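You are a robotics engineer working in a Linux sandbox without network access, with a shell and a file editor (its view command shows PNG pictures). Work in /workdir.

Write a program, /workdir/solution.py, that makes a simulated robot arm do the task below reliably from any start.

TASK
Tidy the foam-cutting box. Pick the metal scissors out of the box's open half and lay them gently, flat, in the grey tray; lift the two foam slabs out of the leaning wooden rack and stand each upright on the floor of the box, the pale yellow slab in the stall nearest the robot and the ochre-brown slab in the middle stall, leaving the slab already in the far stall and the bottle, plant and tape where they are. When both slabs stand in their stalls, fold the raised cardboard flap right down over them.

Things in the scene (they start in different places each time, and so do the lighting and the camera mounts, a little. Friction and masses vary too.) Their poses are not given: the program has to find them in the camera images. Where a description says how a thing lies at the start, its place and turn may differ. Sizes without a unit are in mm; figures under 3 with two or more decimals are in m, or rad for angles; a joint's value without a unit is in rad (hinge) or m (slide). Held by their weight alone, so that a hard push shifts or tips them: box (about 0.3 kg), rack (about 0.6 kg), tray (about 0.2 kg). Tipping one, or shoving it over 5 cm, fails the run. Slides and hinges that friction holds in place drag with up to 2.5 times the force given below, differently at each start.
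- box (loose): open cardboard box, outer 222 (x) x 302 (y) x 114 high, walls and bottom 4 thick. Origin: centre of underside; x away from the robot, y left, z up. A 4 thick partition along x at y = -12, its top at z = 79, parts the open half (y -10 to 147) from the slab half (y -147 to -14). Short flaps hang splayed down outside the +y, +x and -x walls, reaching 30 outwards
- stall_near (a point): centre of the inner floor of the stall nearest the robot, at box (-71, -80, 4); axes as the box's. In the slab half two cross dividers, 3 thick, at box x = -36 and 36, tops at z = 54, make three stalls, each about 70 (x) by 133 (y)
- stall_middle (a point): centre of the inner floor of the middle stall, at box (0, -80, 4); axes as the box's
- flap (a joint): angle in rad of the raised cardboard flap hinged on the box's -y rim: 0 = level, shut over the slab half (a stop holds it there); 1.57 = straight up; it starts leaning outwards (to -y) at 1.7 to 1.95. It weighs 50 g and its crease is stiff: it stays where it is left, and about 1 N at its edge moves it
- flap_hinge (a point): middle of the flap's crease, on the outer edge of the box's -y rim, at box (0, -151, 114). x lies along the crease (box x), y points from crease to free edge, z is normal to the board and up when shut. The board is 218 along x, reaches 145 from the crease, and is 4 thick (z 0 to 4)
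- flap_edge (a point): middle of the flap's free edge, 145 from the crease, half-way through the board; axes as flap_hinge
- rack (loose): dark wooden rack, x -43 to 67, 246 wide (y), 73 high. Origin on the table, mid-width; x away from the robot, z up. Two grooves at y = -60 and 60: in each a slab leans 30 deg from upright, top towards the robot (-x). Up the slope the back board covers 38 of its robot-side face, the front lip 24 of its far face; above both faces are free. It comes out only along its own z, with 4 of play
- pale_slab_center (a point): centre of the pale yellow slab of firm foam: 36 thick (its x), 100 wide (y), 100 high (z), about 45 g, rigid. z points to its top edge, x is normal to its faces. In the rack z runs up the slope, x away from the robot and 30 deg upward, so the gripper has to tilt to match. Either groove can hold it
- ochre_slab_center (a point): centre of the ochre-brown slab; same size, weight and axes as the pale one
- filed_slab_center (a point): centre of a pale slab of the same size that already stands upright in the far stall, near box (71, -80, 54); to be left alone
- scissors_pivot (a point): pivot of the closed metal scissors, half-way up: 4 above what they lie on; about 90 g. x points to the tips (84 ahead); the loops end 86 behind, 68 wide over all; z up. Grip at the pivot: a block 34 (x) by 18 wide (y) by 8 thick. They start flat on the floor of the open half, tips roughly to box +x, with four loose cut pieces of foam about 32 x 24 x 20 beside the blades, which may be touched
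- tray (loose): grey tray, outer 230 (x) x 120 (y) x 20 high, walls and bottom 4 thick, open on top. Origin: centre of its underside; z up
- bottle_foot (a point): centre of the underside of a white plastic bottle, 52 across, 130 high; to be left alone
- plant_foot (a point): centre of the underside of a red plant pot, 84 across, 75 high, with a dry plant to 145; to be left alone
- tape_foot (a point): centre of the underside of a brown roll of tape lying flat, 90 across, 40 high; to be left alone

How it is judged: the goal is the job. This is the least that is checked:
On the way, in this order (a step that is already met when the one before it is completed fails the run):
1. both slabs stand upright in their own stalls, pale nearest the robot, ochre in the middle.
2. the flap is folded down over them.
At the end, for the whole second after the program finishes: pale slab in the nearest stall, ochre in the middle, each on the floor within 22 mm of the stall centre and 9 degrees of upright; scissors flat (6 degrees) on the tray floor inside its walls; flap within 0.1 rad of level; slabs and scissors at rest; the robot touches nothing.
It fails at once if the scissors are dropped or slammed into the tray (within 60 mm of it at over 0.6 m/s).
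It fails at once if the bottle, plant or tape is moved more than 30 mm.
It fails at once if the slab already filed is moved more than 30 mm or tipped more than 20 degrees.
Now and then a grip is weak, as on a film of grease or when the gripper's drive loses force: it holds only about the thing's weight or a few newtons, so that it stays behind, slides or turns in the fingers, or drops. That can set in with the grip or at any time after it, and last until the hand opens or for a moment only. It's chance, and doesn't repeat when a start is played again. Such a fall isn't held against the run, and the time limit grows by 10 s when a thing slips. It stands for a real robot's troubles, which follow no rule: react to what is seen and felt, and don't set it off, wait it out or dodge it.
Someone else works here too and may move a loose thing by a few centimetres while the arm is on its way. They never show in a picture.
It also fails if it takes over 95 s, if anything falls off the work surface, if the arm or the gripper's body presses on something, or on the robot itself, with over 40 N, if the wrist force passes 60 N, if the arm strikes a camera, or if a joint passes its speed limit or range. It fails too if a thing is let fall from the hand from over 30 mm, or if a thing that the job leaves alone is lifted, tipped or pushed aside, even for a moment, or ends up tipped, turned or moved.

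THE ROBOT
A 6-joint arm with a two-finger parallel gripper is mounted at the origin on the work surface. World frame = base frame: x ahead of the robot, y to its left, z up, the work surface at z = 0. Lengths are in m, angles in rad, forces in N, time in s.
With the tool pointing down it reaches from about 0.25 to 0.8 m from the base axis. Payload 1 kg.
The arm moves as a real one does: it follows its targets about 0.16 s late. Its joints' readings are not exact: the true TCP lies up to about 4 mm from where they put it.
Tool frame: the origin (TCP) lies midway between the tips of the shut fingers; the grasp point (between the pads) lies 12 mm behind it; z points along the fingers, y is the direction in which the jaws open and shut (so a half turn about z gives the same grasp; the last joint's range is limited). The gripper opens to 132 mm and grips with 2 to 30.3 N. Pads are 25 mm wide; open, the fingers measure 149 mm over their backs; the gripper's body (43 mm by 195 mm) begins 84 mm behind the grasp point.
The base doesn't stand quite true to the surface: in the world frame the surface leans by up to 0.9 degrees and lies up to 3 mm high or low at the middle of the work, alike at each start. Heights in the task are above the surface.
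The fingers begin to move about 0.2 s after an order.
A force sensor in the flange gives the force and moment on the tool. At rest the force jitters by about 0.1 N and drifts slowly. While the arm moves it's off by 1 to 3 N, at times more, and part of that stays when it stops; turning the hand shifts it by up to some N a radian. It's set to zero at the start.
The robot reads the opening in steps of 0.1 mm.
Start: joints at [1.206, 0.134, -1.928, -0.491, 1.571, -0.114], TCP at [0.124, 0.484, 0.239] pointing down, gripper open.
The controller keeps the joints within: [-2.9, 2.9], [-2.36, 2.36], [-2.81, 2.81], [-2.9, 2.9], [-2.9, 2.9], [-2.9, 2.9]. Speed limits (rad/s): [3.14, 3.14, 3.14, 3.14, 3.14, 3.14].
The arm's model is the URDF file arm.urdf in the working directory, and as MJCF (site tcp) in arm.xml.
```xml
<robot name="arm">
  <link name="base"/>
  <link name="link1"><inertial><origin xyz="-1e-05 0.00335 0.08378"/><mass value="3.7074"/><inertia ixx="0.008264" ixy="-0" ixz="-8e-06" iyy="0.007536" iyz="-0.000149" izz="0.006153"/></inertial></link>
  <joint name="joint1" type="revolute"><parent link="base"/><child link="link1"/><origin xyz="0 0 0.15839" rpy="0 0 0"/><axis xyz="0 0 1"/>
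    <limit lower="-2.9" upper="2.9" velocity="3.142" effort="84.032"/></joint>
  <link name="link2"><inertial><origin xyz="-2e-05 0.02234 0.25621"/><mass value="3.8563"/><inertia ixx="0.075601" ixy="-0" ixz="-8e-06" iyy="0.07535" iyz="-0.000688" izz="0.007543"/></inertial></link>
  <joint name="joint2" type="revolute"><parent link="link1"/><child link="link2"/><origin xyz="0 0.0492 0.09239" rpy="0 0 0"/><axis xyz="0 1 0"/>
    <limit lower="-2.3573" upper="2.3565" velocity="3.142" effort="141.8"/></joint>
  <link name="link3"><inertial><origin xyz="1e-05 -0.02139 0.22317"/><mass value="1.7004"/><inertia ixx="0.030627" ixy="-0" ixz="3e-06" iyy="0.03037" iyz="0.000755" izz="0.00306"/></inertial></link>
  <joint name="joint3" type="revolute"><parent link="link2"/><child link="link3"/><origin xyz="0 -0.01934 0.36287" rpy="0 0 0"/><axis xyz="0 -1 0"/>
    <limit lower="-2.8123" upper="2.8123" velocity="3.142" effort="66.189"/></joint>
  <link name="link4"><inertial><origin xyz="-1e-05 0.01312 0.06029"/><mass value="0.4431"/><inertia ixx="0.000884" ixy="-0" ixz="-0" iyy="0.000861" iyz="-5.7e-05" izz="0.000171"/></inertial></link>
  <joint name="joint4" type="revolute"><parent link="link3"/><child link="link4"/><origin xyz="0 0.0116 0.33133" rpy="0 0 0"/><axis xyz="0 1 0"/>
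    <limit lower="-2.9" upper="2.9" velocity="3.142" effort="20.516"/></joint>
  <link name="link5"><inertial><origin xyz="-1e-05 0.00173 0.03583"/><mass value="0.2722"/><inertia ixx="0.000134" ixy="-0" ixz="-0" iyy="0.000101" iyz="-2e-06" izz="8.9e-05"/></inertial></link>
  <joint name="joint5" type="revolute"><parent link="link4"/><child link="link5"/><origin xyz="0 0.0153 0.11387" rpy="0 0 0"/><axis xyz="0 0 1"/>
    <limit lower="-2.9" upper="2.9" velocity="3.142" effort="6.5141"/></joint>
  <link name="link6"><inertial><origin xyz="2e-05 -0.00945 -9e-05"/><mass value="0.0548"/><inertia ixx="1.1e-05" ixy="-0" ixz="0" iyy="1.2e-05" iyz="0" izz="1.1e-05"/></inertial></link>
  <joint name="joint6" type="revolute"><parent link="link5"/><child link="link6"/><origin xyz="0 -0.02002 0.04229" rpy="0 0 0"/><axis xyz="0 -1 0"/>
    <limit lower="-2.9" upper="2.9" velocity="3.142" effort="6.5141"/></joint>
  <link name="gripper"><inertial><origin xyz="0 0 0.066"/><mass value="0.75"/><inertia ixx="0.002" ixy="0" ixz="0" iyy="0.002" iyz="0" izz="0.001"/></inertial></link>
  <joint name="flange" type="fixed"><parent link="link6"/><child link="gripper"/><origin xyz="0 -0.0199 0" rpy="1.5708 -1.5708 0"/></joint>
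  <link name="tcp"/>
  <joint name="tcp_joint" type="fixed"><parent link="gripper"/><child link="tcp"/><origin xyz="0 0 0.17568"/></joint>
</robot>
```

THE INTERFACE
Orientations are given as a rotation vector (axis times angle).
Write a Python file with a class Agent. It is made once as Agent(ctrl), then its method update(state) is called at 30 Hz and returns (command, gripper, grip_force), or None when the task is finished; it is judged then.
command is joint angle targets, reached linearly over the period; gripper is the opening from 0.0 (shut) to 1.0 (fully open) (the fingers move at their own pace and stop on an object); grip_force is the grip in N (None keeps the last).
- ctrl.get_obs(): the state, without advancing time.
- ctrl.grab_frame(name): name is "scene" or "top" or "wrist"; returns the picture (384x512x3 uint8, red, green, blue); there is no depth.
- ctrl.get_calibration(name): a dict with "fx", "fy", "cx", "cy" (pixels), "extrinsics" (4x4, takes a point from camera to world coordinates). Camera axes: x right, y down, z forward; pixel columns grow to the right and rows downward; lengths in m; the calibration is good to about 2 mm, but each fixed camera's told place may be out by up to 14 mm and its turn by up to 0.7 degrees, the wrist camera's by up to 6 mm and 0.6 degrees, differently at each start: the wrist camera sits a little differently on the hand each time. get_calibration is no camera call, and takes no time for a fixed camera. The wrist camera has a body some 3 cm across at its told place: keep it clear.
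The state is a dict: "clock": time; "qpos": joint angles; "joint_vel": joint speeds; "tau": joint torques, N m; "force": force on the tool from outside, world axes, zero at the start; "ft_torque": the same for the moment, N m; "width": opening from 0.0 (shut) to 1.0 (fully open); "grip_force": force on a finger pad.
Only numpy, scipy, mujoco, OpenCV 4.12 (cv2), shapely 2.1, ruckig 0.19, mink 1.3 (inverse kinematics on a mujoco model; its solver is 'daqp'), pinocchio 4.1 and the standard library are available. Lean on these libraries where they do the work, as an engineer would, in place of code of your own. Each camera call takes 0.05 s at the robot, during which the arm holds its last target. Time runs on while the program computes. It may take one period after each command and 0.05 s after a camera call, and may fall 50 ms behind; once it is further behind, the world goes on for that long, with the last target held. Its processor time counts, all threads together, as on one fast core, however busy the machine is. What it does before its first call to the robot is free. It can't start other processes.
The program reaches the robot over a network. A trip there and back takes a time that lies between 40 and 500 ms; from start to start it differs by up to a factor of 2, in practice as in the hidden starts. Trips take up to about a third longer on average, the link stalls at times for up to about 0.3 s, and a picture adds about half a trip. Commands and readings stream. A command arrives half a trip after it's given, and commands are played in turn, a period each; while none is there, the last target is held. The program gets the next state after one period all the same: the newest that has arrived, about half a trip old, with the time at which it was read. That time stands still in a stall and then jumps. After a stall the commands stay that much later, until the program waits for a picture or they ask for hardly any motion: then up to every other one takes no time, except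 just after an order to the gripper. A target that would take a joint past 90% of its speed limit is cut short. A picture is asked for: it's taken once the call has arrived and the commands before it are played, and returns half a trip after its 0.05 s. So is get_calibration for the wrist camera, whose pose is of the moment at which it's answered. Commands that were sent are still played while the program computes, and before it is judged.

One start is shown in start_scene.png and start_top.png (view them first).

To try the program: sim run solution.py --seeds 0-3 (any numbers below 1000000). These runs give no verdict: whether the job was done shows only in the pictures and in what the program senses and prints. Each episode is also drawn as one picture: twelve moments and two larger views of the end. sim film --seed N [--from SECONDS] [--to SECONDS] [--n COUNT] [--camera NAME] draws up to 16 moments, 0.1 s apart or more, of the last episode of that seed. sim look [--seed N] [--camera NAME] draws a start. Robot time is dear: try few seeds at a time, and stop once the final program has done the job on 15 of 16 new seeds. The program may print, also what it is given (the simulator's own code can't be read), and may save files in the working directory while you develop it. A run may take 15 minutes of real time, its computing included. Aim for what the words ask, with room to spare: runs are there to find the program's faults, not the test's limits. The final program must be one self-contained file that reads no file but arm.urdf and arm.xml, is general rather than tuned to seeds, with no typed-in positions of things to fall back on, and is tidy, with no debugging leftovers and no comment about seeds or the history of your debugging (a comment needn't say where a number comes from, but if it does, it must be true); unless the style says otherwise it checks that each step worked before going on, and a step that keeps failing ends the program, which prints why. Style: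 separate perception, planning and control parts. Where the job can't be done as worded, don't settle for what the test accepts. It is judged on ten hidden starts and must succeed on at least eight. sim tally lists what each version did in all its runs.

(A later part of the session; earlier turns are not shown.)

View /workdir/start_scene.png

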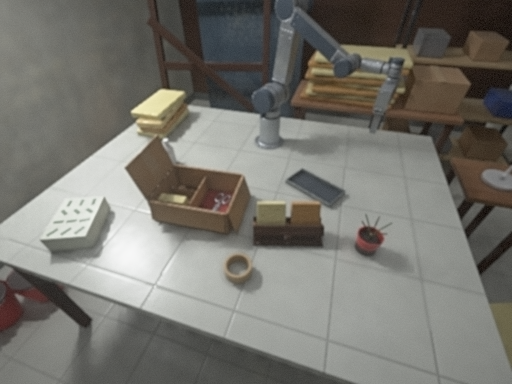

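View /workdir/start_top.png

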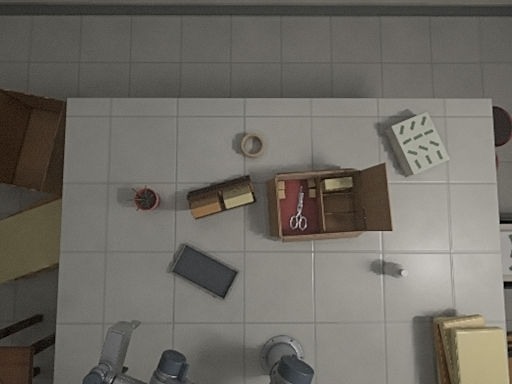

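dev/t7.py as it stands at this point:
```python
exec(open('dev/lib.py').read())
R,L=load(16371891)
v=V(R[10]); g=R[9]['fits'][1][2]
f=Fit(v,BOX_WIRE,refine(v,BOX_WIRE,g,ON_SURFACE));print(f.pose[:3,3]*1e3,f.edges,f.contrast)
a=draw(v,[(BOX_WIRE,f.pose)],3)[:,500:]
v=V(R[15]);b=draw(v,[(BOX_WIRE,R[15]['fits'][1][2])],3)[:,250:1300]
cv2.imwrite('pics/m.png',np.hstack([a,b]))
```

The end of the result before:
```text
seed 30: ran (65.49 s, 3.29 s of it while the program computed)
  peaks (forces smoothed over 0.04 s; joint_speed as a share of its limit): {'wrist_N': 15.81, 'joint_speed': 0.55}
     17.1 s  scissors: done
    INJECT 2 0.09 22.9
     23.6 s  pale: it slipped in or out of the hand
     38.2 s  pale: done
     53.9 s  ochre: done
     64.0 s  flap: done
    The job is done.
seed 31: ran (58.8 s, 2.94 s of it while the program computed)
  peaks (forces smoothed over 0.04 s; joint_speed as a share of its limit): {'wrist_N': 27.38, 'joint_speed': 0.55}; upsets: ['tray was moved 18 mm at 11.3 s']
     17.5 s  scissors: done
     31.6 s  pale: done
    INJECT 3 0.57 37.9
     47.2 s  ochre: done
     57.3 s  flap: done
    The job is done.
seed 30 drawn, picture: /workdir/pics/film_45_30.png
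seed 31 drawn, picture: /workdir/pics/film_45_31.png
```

```bash
cd /workdir; md5sum solution.py; sim run solution.py --seeds 200-207 | cut -c1-200 | grep -v -E "printed|drawn"; sim run solution.py --seeds 208-215 | cut -c1-200 | grep -v -E "printed|drawn"
```

```text
55921438c00d5139e3b46ed23ee786cf  solution.py
seed 200: ran (60.84 s, 4.43 s of it while the program computed)
  peaks (forces smoothed over 0.04 s; joint_speed as a share of its limit): {'wrist_N': 17.17, 'joint_speed': 0.58}
     19.2 s  scissors: done
     34.0 s  pale: done
     49.2 s  ochre: done
     59.3 s  flap: done
    The job is done.
seed 201: ran (61.68 s, 4.52 s of it while the program computed)
  peaks (forces smoothed over 0.04 s; joint_speed as a share of its limit): {'wrist_N': 12.13, 'joint_speed': 0.66}
     19.6 s  scissors: done
     33.7 s  pale: done
     50.1 s  ochre: done
     60.2 s  flap: done
    The job is done.
seed 202: ran (60.61 s, 4.75 s of it while the program computed)
  peaks (forces smoothed over 0.04 s; joint_speed as a share of its limit): {'wrist_N': 16.84, 'joint_speed': 0.55}
     19.1 s  scissors: done
     33.9 s  pale: done
     48.8 s  ochre: done
     59.1 s  flap: done
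    The job is done.
seed 203: ran (62.66 s, 4.96 s of it while the program computed)
  peaks (forces smoothed over 0.04 s; joint_speed as a share of its limit): {'wrist_N': 10.0, 'joint_speed': 0.65}; upsets: ['tray was moved 23 mm at 14.9 s']
     20.5 s  scissors: done
     35.4 s  pale: done
     50.7 s  ochre: done
     61.2 s  flap: done
    The job is done.
seed 204: ran (69.51 s, 4.45 s of it while the program computed)
  peaks (forces smoothed over 0.04 s; joint_speed as a share of its limit): {'wrist_N': 12.61, 'joint_speed': 0.67}
      9.7 s  scissors: it slipped in or out of the hand
     26.8 s  scissors: done
     41.6 s  pale: done
     57.9 s  ochre: done
     68.0 s  flap: done
    The job is done.
seed 205: ran (62.41 s, 2.97 s of it while the program computed)
  peaks (forces smoothed over 0.04 s; joint_speed as a share of its limit): {'wrist_N': 14.2, 'joint_speed': 0.66}; upsets: ['tray was moved 21 mm at 11.9 s']
     18.4 s  scissors: done
     33.5 s  pale: done
     50.0 s  ochre: done
     60.9 s  flap: done
    The job is done.
seed 206: ran (60.54 s, 3.32 s of it while the program computed)
  peaks (forces smoothed over 0.04 s; joint_speed as a share of its limit): {'wrist_N': 12.91, 'joint_speed': 0.66}; upsets: ['tray was moved 22 mm at 12.6 s']
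     18.6 s  scissors: done
     33.6 s  pale: done
     48.8 s  ochre: done
     59.1 s  flap: done
    The job is done.
seed 207: ran (69.88 s, 4.81 s of it while the program computed)
  peaks (forces smoothed over 0.04 s; joint_speed as a share of its limit): {'wrist_N': 15.48, 'joint_speed': 0.56}; upsets: ['tray was moved 16 mm at 3.0 s']
     19.3 s  scissors: done
     35.8 s  pale: done
     49.5 s  ochre: the looks do not agree with each other
     58.1 s  ochre: done
     68.4 s  flap: done
    The job is done.
8 run
seed 208: ran (60.6 s, 3.78 s of it while the program computed)
  peaks (forces smoothed over 0.04 s; joint_speed as a share of its limit): {'wrist_N': 15.7, 'joint_speed': 0.55}
     18.8 s  scissors: done
     33.9 s  pale: done
     48.9 s  ochre: done
     59.1 s  flap: done
    The job is done.
seed 209: ran (71.2 s, 4.45 s of it while the program computed)
  peaks (forces smoothed over 0.04 s; joint_speed as a share of its limit): {'wrist_N': 14.64, 'joint_speed': 0.55}
      9.9 s  scissors: it slipped in or out of the hand
     26.8 s  scissors: done
     42.9 s  pale: done
     59.3 s  ochre: done
     69.7 s  flap: done
    The job is done.
seed 210: ran (66.92 s, 4.92 s of it while the program computed)
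  peaks (forces smoothed over 0.04 s; joint_speed as a share of its limit): {'wrist_N': 17.32, 'joint_speed': 0.55}; upsets: ['tray was moved 23 mm at 20.0 s']
      9.6 s  scissors: it slipped in or out of the hand
     25.9 s  scissors: done
     40.8 s  pale: done
     55.3 s  ochre: done
     65.4 s  flap: done
    The job is done.
seed 211: ran (61.74 s, 3.69 s of it while the program computed)
  peaks (forces smoothed over 0.04 s; joint_speed as a share of its limit): {'wrist_N': 12.8, 'joint_speed': 0.59}; upsets: ['tray was moved 22 mm at 13.3 s']
     19.1 s  scissors: done
     34.1 s  pale: done
     50.0 s  ochre: done
     60.3 s  flap: done
    The job is done.
seed 212: ran (61.49 s, 4.03 s of it while the program computed)
  peaks (forces smoothed over 0.04 s; joint_speed as a share of its limit): {'wrist_N': 15.06, 'joint_speed': 0.66}
     19.3 s  scissors: done
     34.8 s  pale: done
     49.8 s  ochre: done
     60.0 s  flap: done
    The job is done.
seed 213: ran (60.86 s, 3.27 s of it while the program computed)
  peaks (forces smoothed over 0.04 s; joint_speed as a share of its limit): {'wrist_N': 14.57, 'joint_speed': 0.66}
     18.5 s  scissors: done
     33.5 s  pale: done
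     49.3 s  ochre: done
     59.4 s  flap: done
    The job is done.
seed 214: ran (60.92 s, 3.69 s of it while the program computed)
  peaks (forces smoothed over 0.04 s; joint_speed as a share of its limit): {'wrist_N': 16.03, 'joint_speed': 0.55}; upsets: ['tray was moved 24 mm at 2.4 s']
     18.5 s  scissors: done
     33.6 s  pale: done
     49.0 s  ochre: done
     59.5 s  flap: done
    The job is done.
seed 215: ran (60.3 s, 3.9 s of it while the program computed)
  peaks (forces smoothed over 0.04 s; joint_speed as a share of its limit): {'wrist_N': 10.07, 'joint_speed': 0.55}; upsets: ['tray was moved 25 mm at 2.4 s']
     18.5 s  scissors: done
     33.5 s  pale: done
     48.7 s  ochre: done
     58.9 s  flap: done
    The job is done.
8 run
```

```bash
cd /workdir; cat > dev/verify.py <<'E'
import subprocess,cv2,glob,numpy as np,os
T={200:49.2,201:50.1,202:48.8,203:50.7,204:57.9,205:50,206:48.8,207:58.1,208:48.9,209:59.3,210:55.3,211:50,212:49.8,213:49.3,214:49,215:48.7}
W=[];E=[]
for s,t in T.items():
    o=subprocess.run(f'sim film --seed {s} --from {t-.2} --to {t} --n 1 --camera wrist',shell=True,capture_output=True,text=True).stdout.split()[-1]
    im=cv2.imread(o); 
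    if s==200: print(im.shape)
    nz=np.nonzero(im.max((0,2))>30)[0]; im=im[:,:nz[-1]+1]
    W.append(cv2.resize(im,(440,330)))
    f=cv2.imread(max(glob.glob(f'pics/film_*_{s}.png'),key=os.path.getmtime))
    e=cv2.resize(f[675+120:675+390,600+90:600+520],(516,324)); cv2.putText(e,str(s),(5,20),0,.7,(0,255,255),2); E.append(e)
for n,L in(('v1',W),('v2',E)): cv2.imwrite(f'pics/{n}.png',np.vstack([np.hstack(L[i:i+4]) for i in range(0,16,4)]))
E
python dev/verify.py; sim film --seed 207 --from 43 --to 58 --n 16 --camera wrist; sim tally solution.py
```

View /workdir/pics/v1.png

View /workdir/pics/v2.png

```text
(450, 1200, 3)
picture: /workdir/pics/part_21_207.png
version 1, dev/probe.py: 2 runs, on seeds 0-1; peak wrist force 0 N, highest fall 0 mm, largest shift of a thing to be left alone 0 mm
version 2, dev/survey.py: 4 runs, on seeds 0-3; peak wrist force 1 N, highest fall 0 mm, largest shift of a thing to be left alone 0 mm
version 3, dev/touch.py: 1 runs, on seeds 0; peak wrist force 14 N, highest fall 0 mm, largest shift of a thing to be left alone 2 mm
version 4, dev/dbg.py: 2 runs, on seeds 0-1; peak wrist force 22 N, highest fall 0 mm, largest shift of a thing to be left alone 8 mm
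version 5, dev/dbg.py: 8 runs, on seeds 2-9; peak wrist force 23 N, highest fall 0 mm, largest shift of a thing to be left alone 3 mm
version 6, dev/drop.py: 4 runs, on seeds 10-13; peak wrist force 20 N, highest fall 128 mm, largest shift of a thing to be left alone 2 mm
version 7, dev/drop.py: 4 runs, on seeds 14-17; peak wrist force 61 N, highest fall 158 mm, largest shift of a thing to be left alone 6 mm
version 8, dev/drop.py: 6 runs, on seeds 18-23; peak wrist force 43 N, highest fall 186 mm, largest shift of a thing to be left alone 3 mm
version 9, dev/drop.py: 4 runs, on seeds 21-24; peak wrist force 25 N, highest fall 109 mm, largest shift of a thing to be left alone 3 mm
version 10, solution.py: 8 runs, on seeds 100-107; peak wrist force 20 N, highest fall 6 mm, largest shift of a thing to be left alone 20 mm
version 11, dev/drop.py: 2 runs, on seeds 30-31; peak wrist force 27 N, highest fall 0 mm, largest shift of a thing to be left alone 1 mm
version 12, solution.py as it stands: 16 runs, on seeds 200-215; peak wrist force 17 N, highest fall 2 mm, largest shift of a thing to be left alone 2 mm
```

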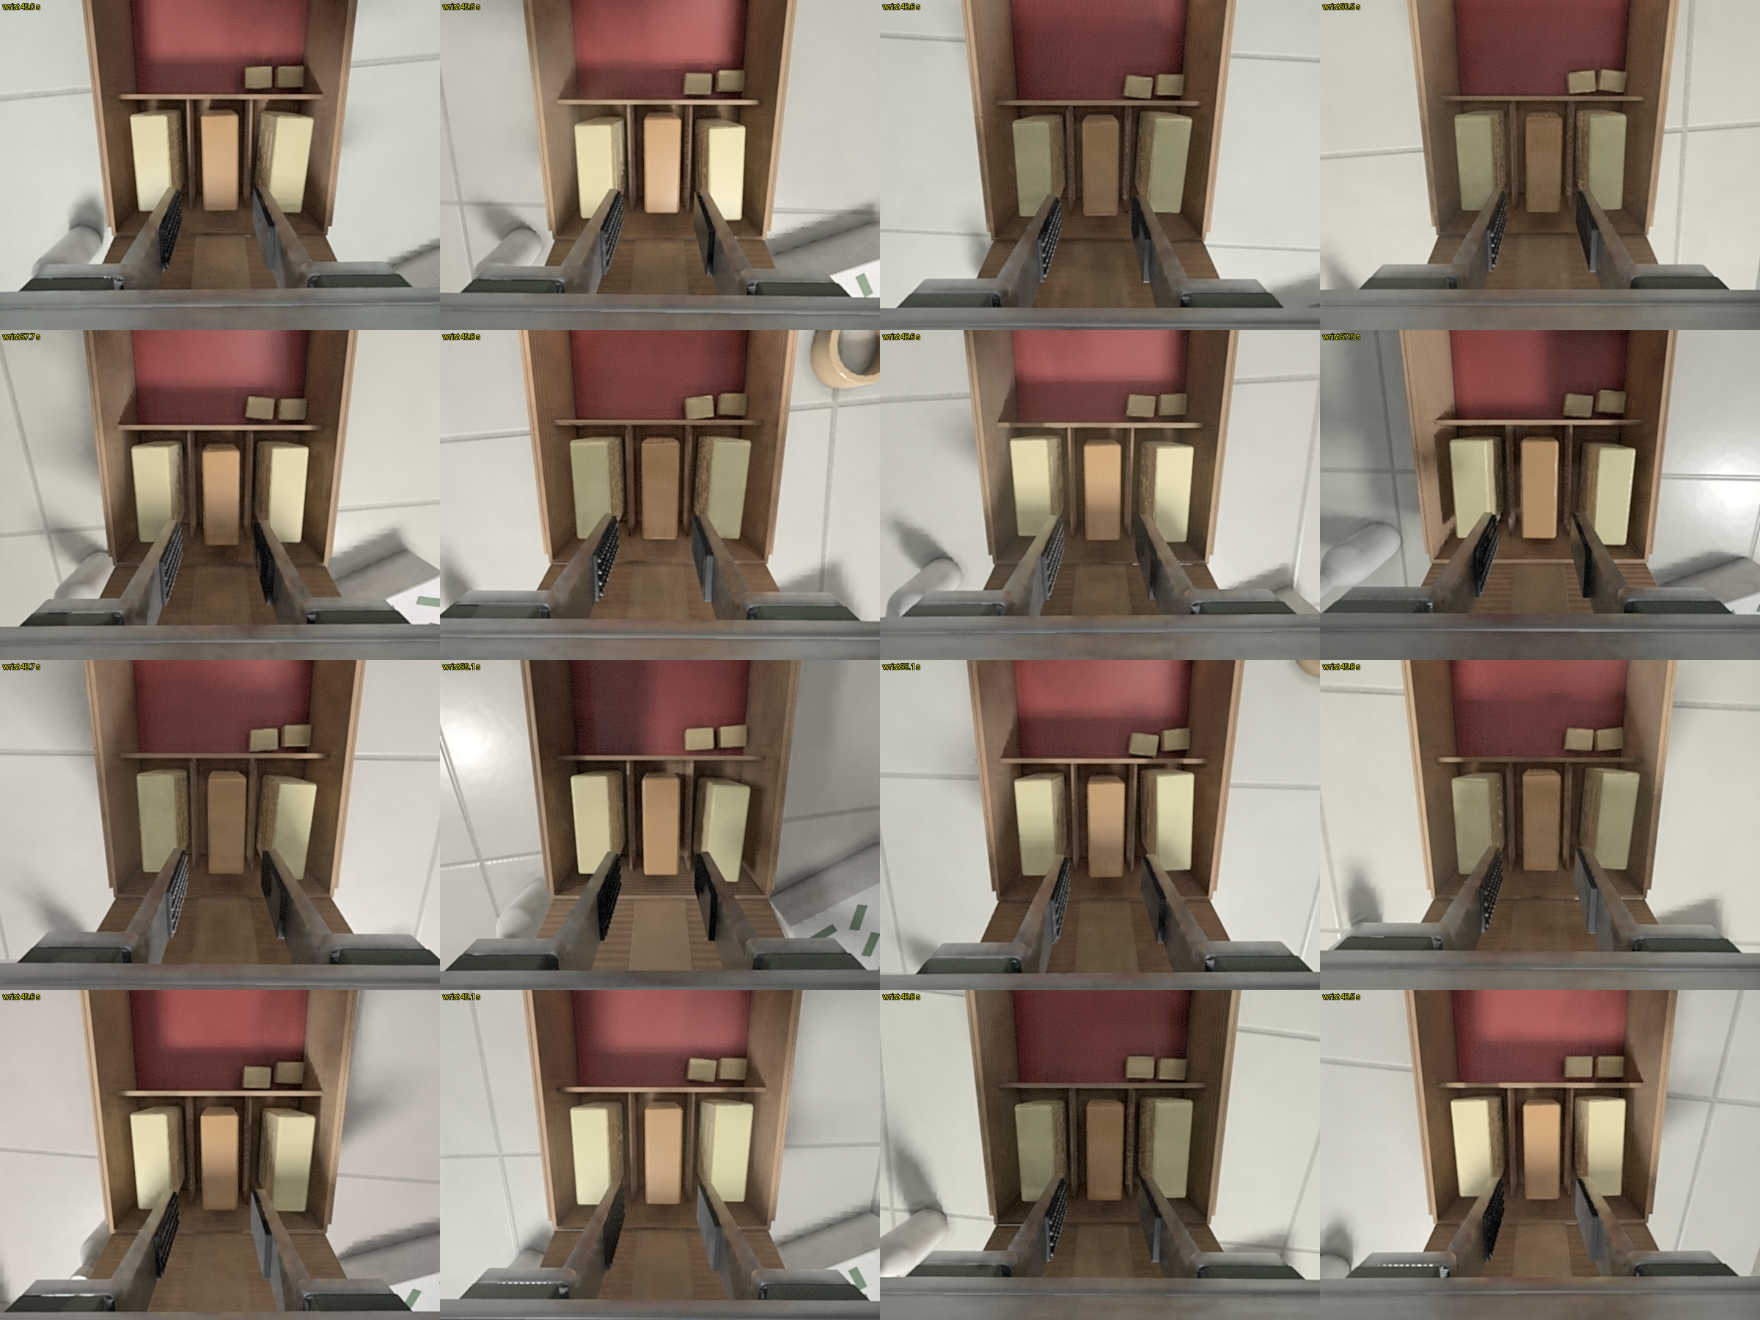

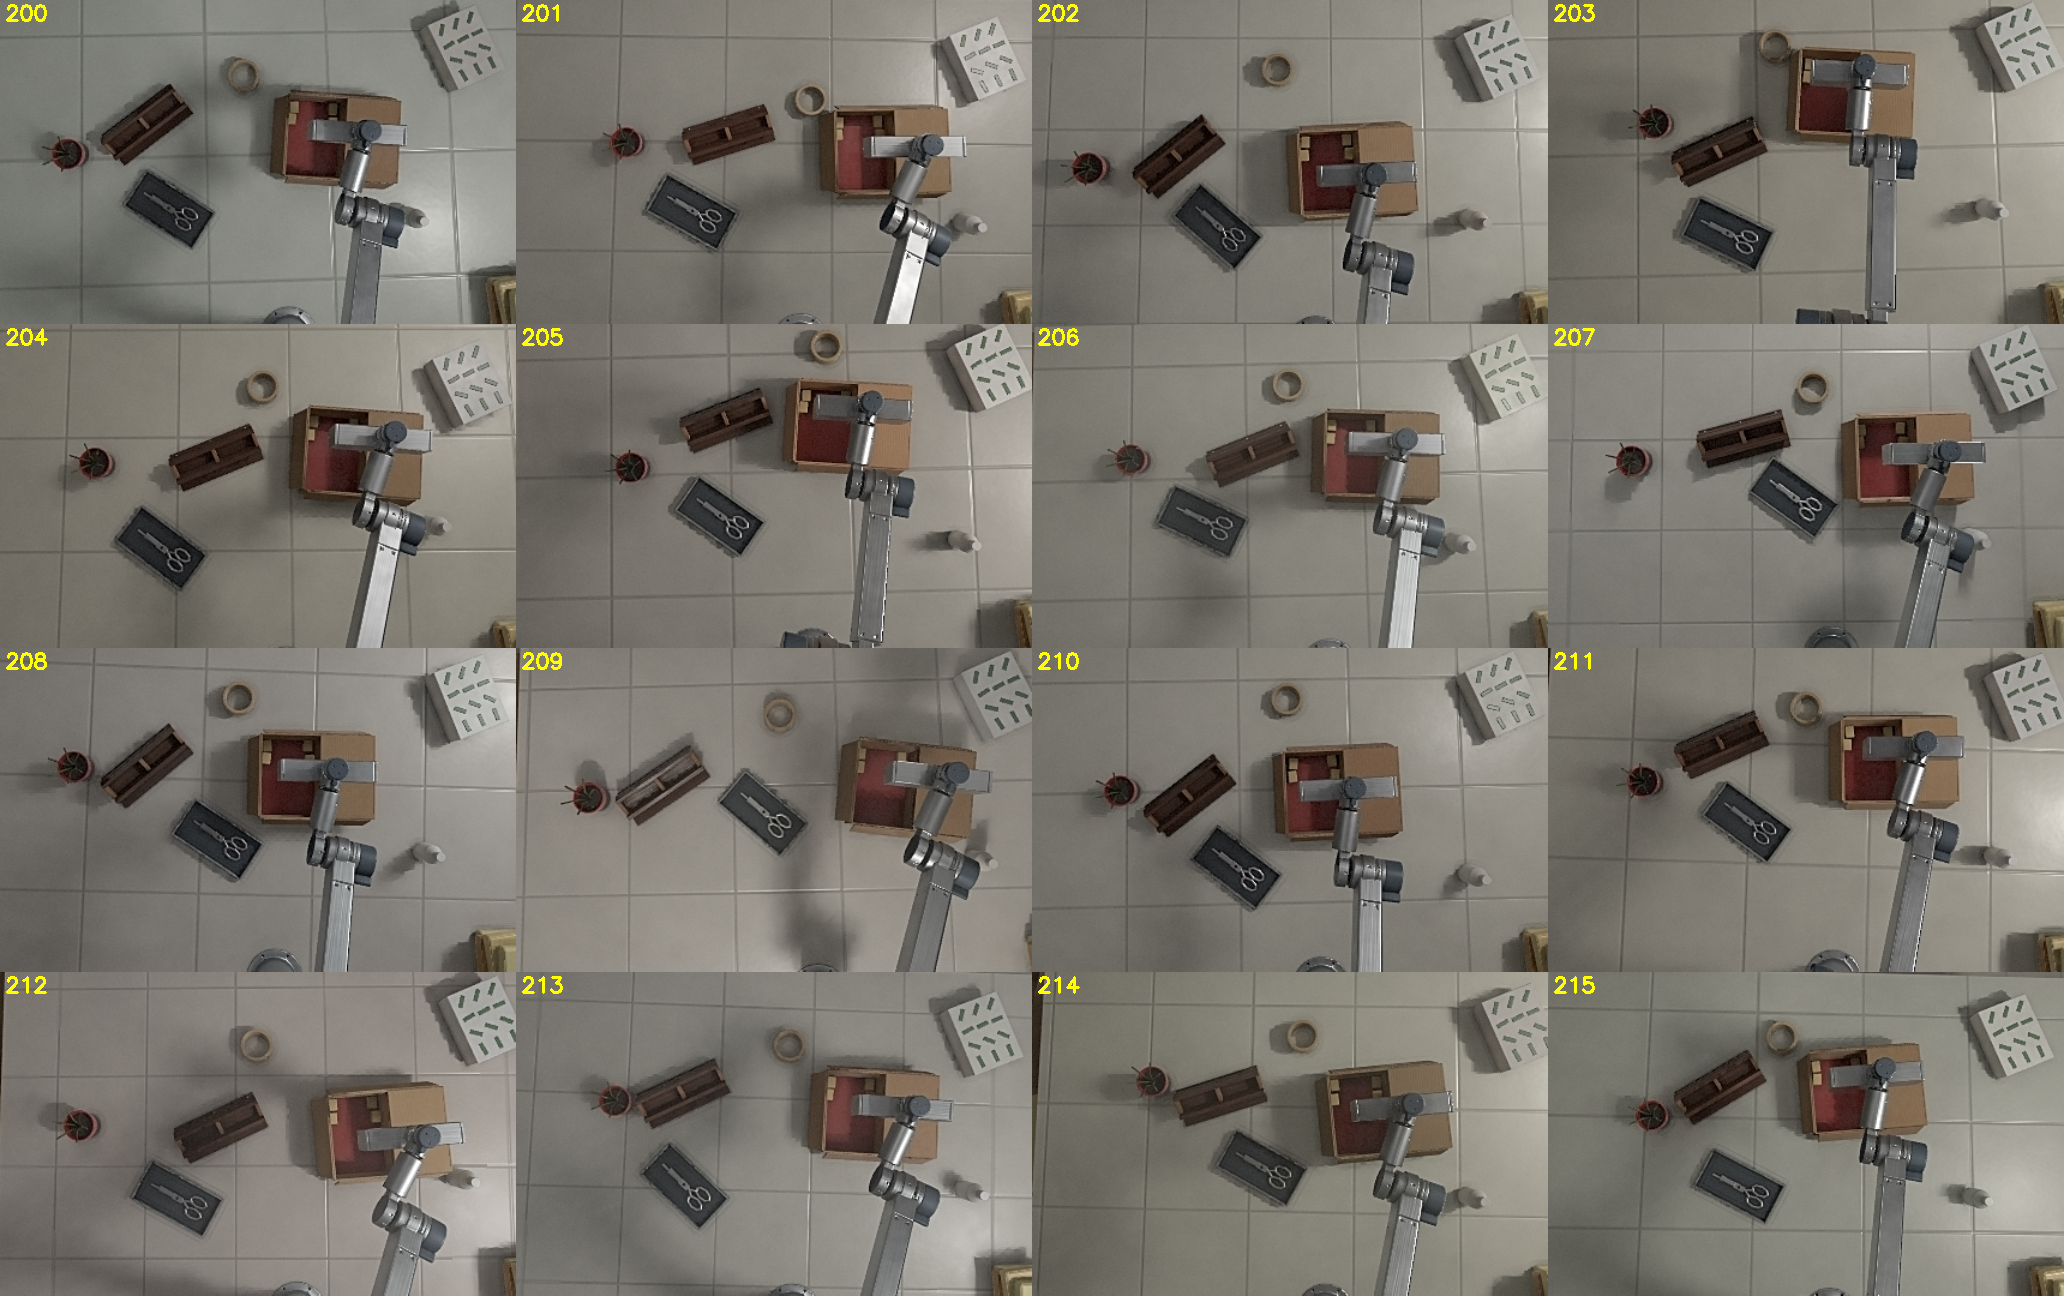

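```bash
cd /workdir; cat > dev/shiftcheck.py <<'E'
import subprocess,cv2,numpy as np
def fr(s,t):
    o=subprocess.run(f'sim film --seed {s} --from {t} --to {t+.1} --n 1 --camera scene',shell=True,capture_output=True,text=True).stdout.split()[-1]
    return cv2.imread(o)[:,:600]
O=[]
for s,t in zip(range(100,108),(59.5,60.2,60.5,59.2,60.3,62,61.5,85.8)):
    a,b=[cv2.cvtColor(fr(s,x),cv2.COLOR_BGR2GRAY)[110:350,120:520] for x in (0,t)]
    o=cv2.resize(np.dstack([b,b,a]),None,fx=1.6,fy=1.6,interpolation=cv2.INTER_CUBIC); cv2.putText(o,str(s),(5,20),0,.7,(0,255,255),2); O.append(o)
O.append(O[0]*0)
cv2.imwrite('pics/m.png',np.vstack([np.hstack(O[i:i+3]) for i in (0,3,6)]))
E
python dev/shiftcheck.py
```

View /workdir/pics/m.png

View /workdir/pics/part_21_207.png

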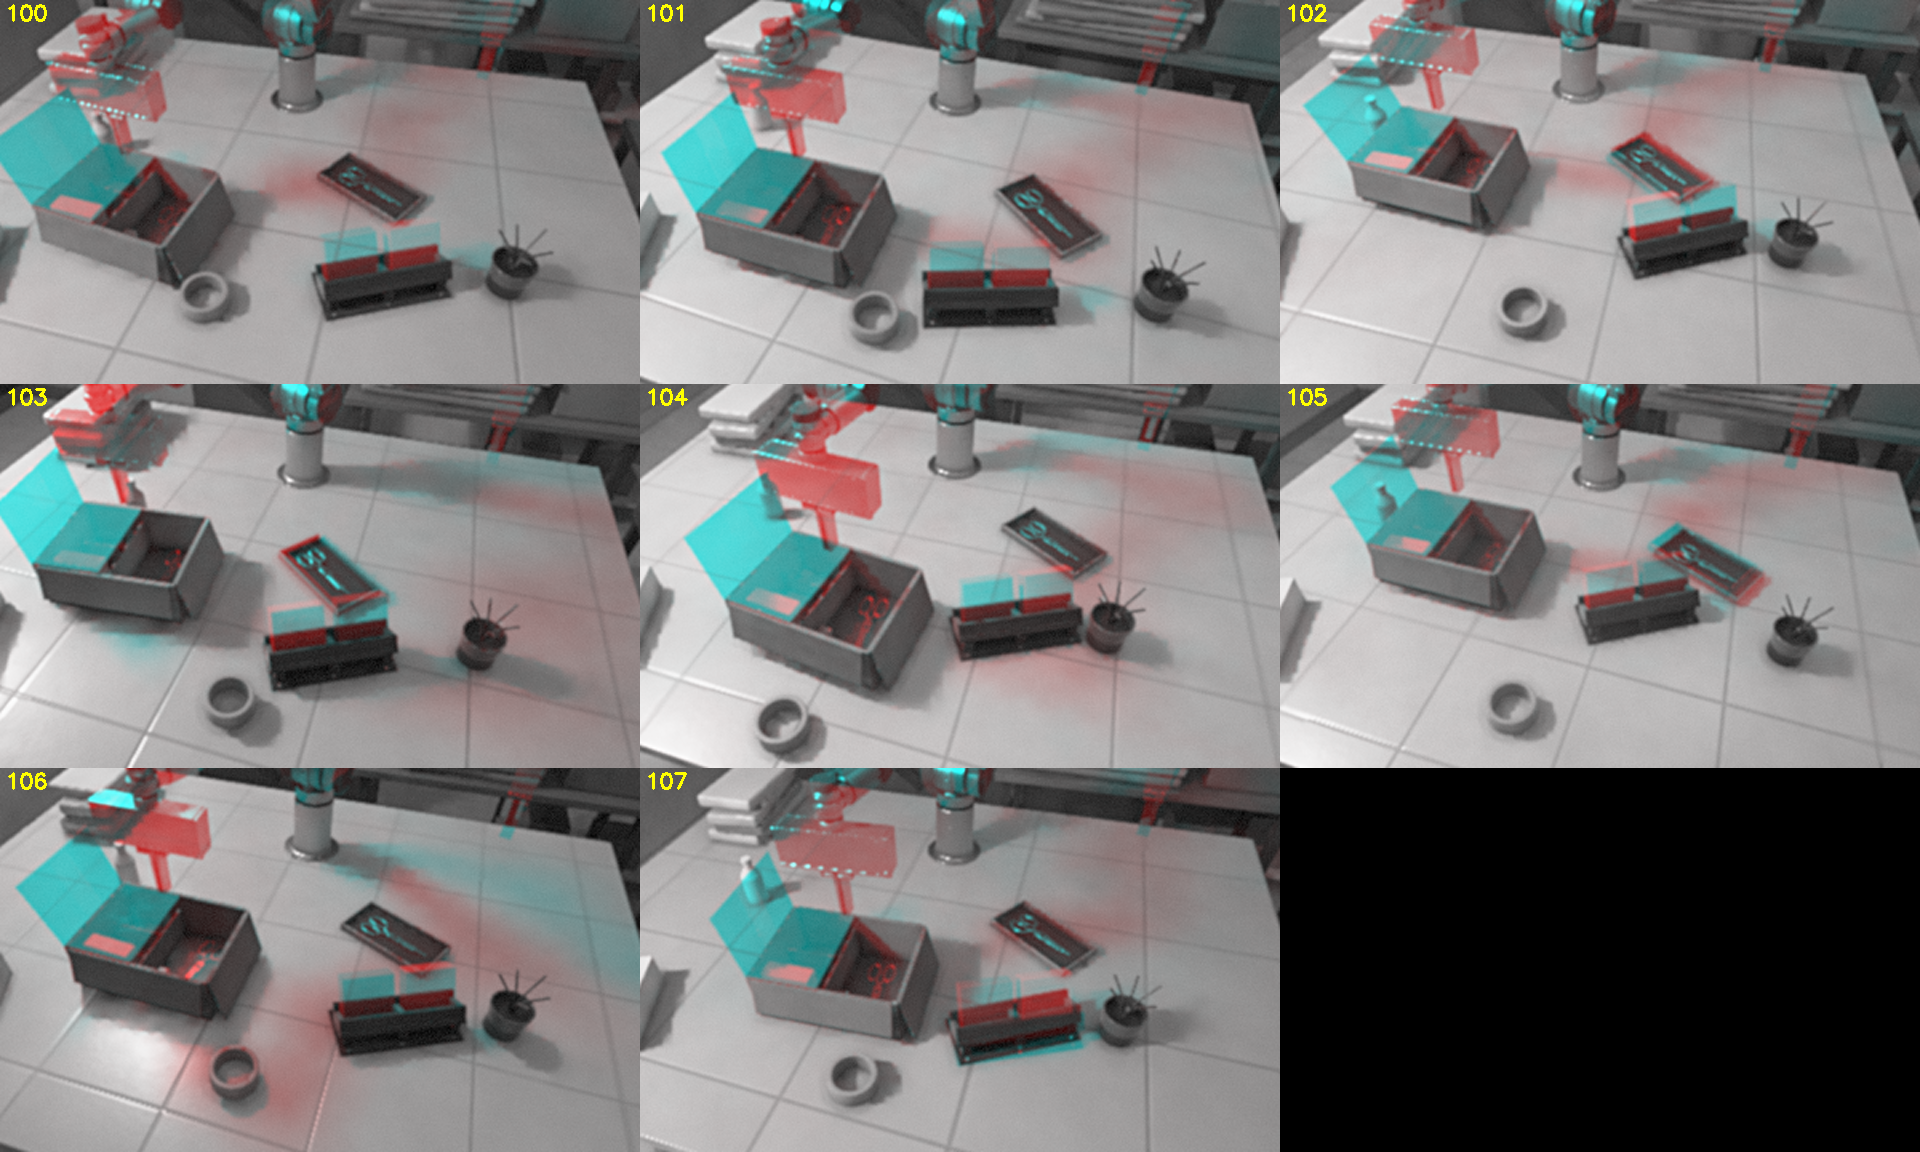

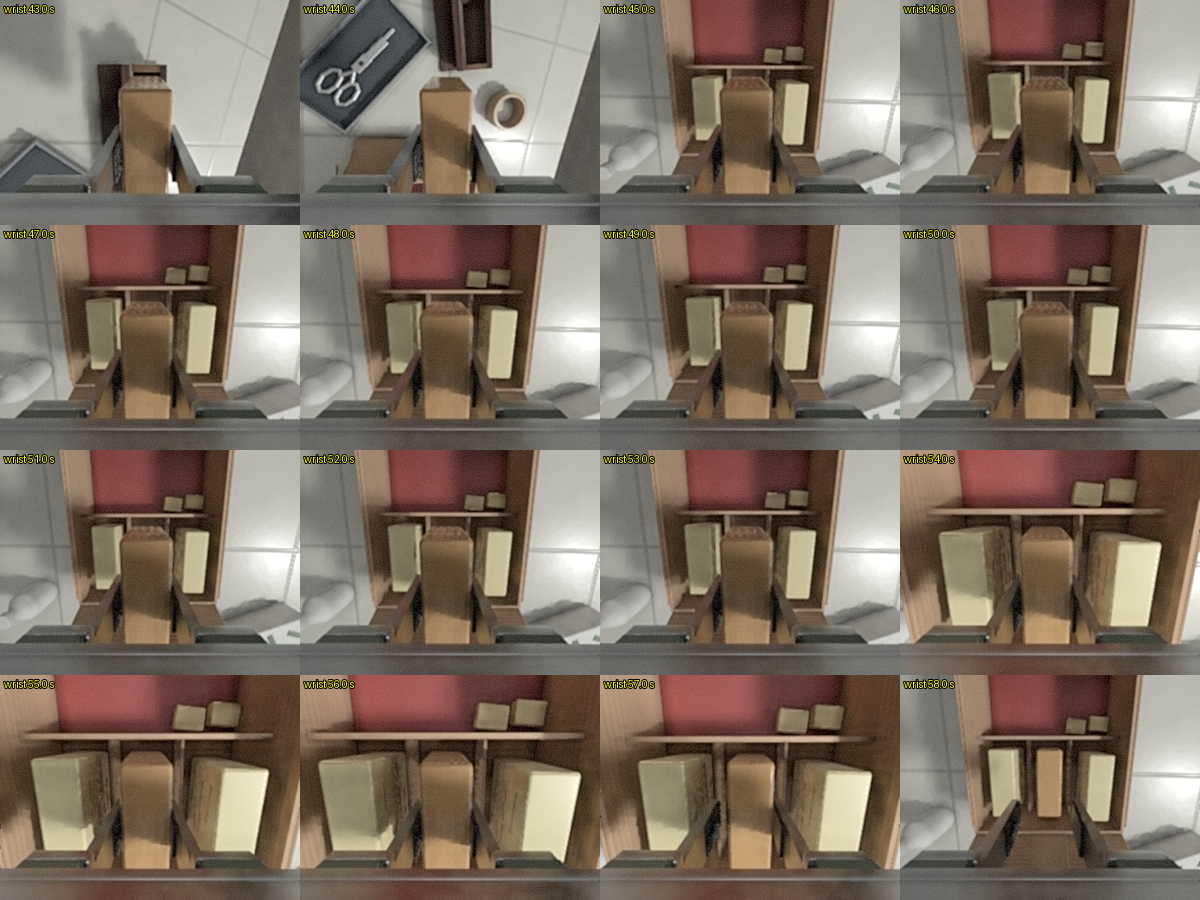

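```bash
cd /workdir && md5sum solution.py && wc -l solution.py && grep -n -i -E "# DEV|seed|imwrite|open\(" solution.py | head; sim tally | tail -30
```

```text
55921438c00d5139e3b46ed23ee786cf  solution.py
1504 solution.py
version 1, dev/probe.py: 2 runs, on seeds 0-1; peak wrist force 0 N, highest fall 0 mm, largest shift of a thing to be left alone 0 mm
version 2, dev/survey.py: 4 runs, on seeds 0-3; peak wrist force 1 N, highest fall 0 mm, largest shift of a thing to be left alone 0 mm
version 3, dev/touch.py: 1 runs, on seeds 0; peak wrist force 14 N, highest fall 0 mm, largest shift of a thing to be left alone 2 mm
version 4, dev/dbg.py: 2 runs, on seeds 0-1; peak wrist force 22 N, highest fall 0 mm, largest shift of a thing to be left alone 8 mm
version 5, dev/dbg.py: 8 runs, on seeds 2-9; peak wrist force 23 N, highest fall 0 mm, largest shift of a thing to be left alone 3 mm
version 6, dev/drop.py: 4 runs, on seeds 10-13; peak wrist force 20 N, highest fall 128 mm, largest shift of a thing to be left alone 2 mm
version 7, dev/drop.py: 4 runs, on seeds 14-17; peak wrist force 61 N, highest fall 158 mm, largest shift of a thing to be left alone 6 mm
version 8, dev/drop.py: 6 runs, on seeds 18-23; peak wrist force 43 N, highest fall 186 mm, largest shift of a thing to be left alone 3 mm
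version 9, dev/drop.py: 4 runs, on seeds 21-24; peak wrist force 25 N, highest fall 109 mm, largest shift of a thing to be left alone 3 mm
version 10, solution.py: 8 runs, on seeds 100-107; peak wrist force 20 N, highest fall 6 mm, largest shift of a thing to be left alone 20 mm
version 11, dev/drop.py: 2 runs, on seeds 30-31; peak wrist force 27 N, highest fall 0 mm, largest shift of a thing to be left alone 1 mm
version 12, solution.py as it stands: 16 runs, on seeds 200-215; peak wrist force 17 N, highest fall 2 mm, largest shift of a thing to be left alone 2 mm
```

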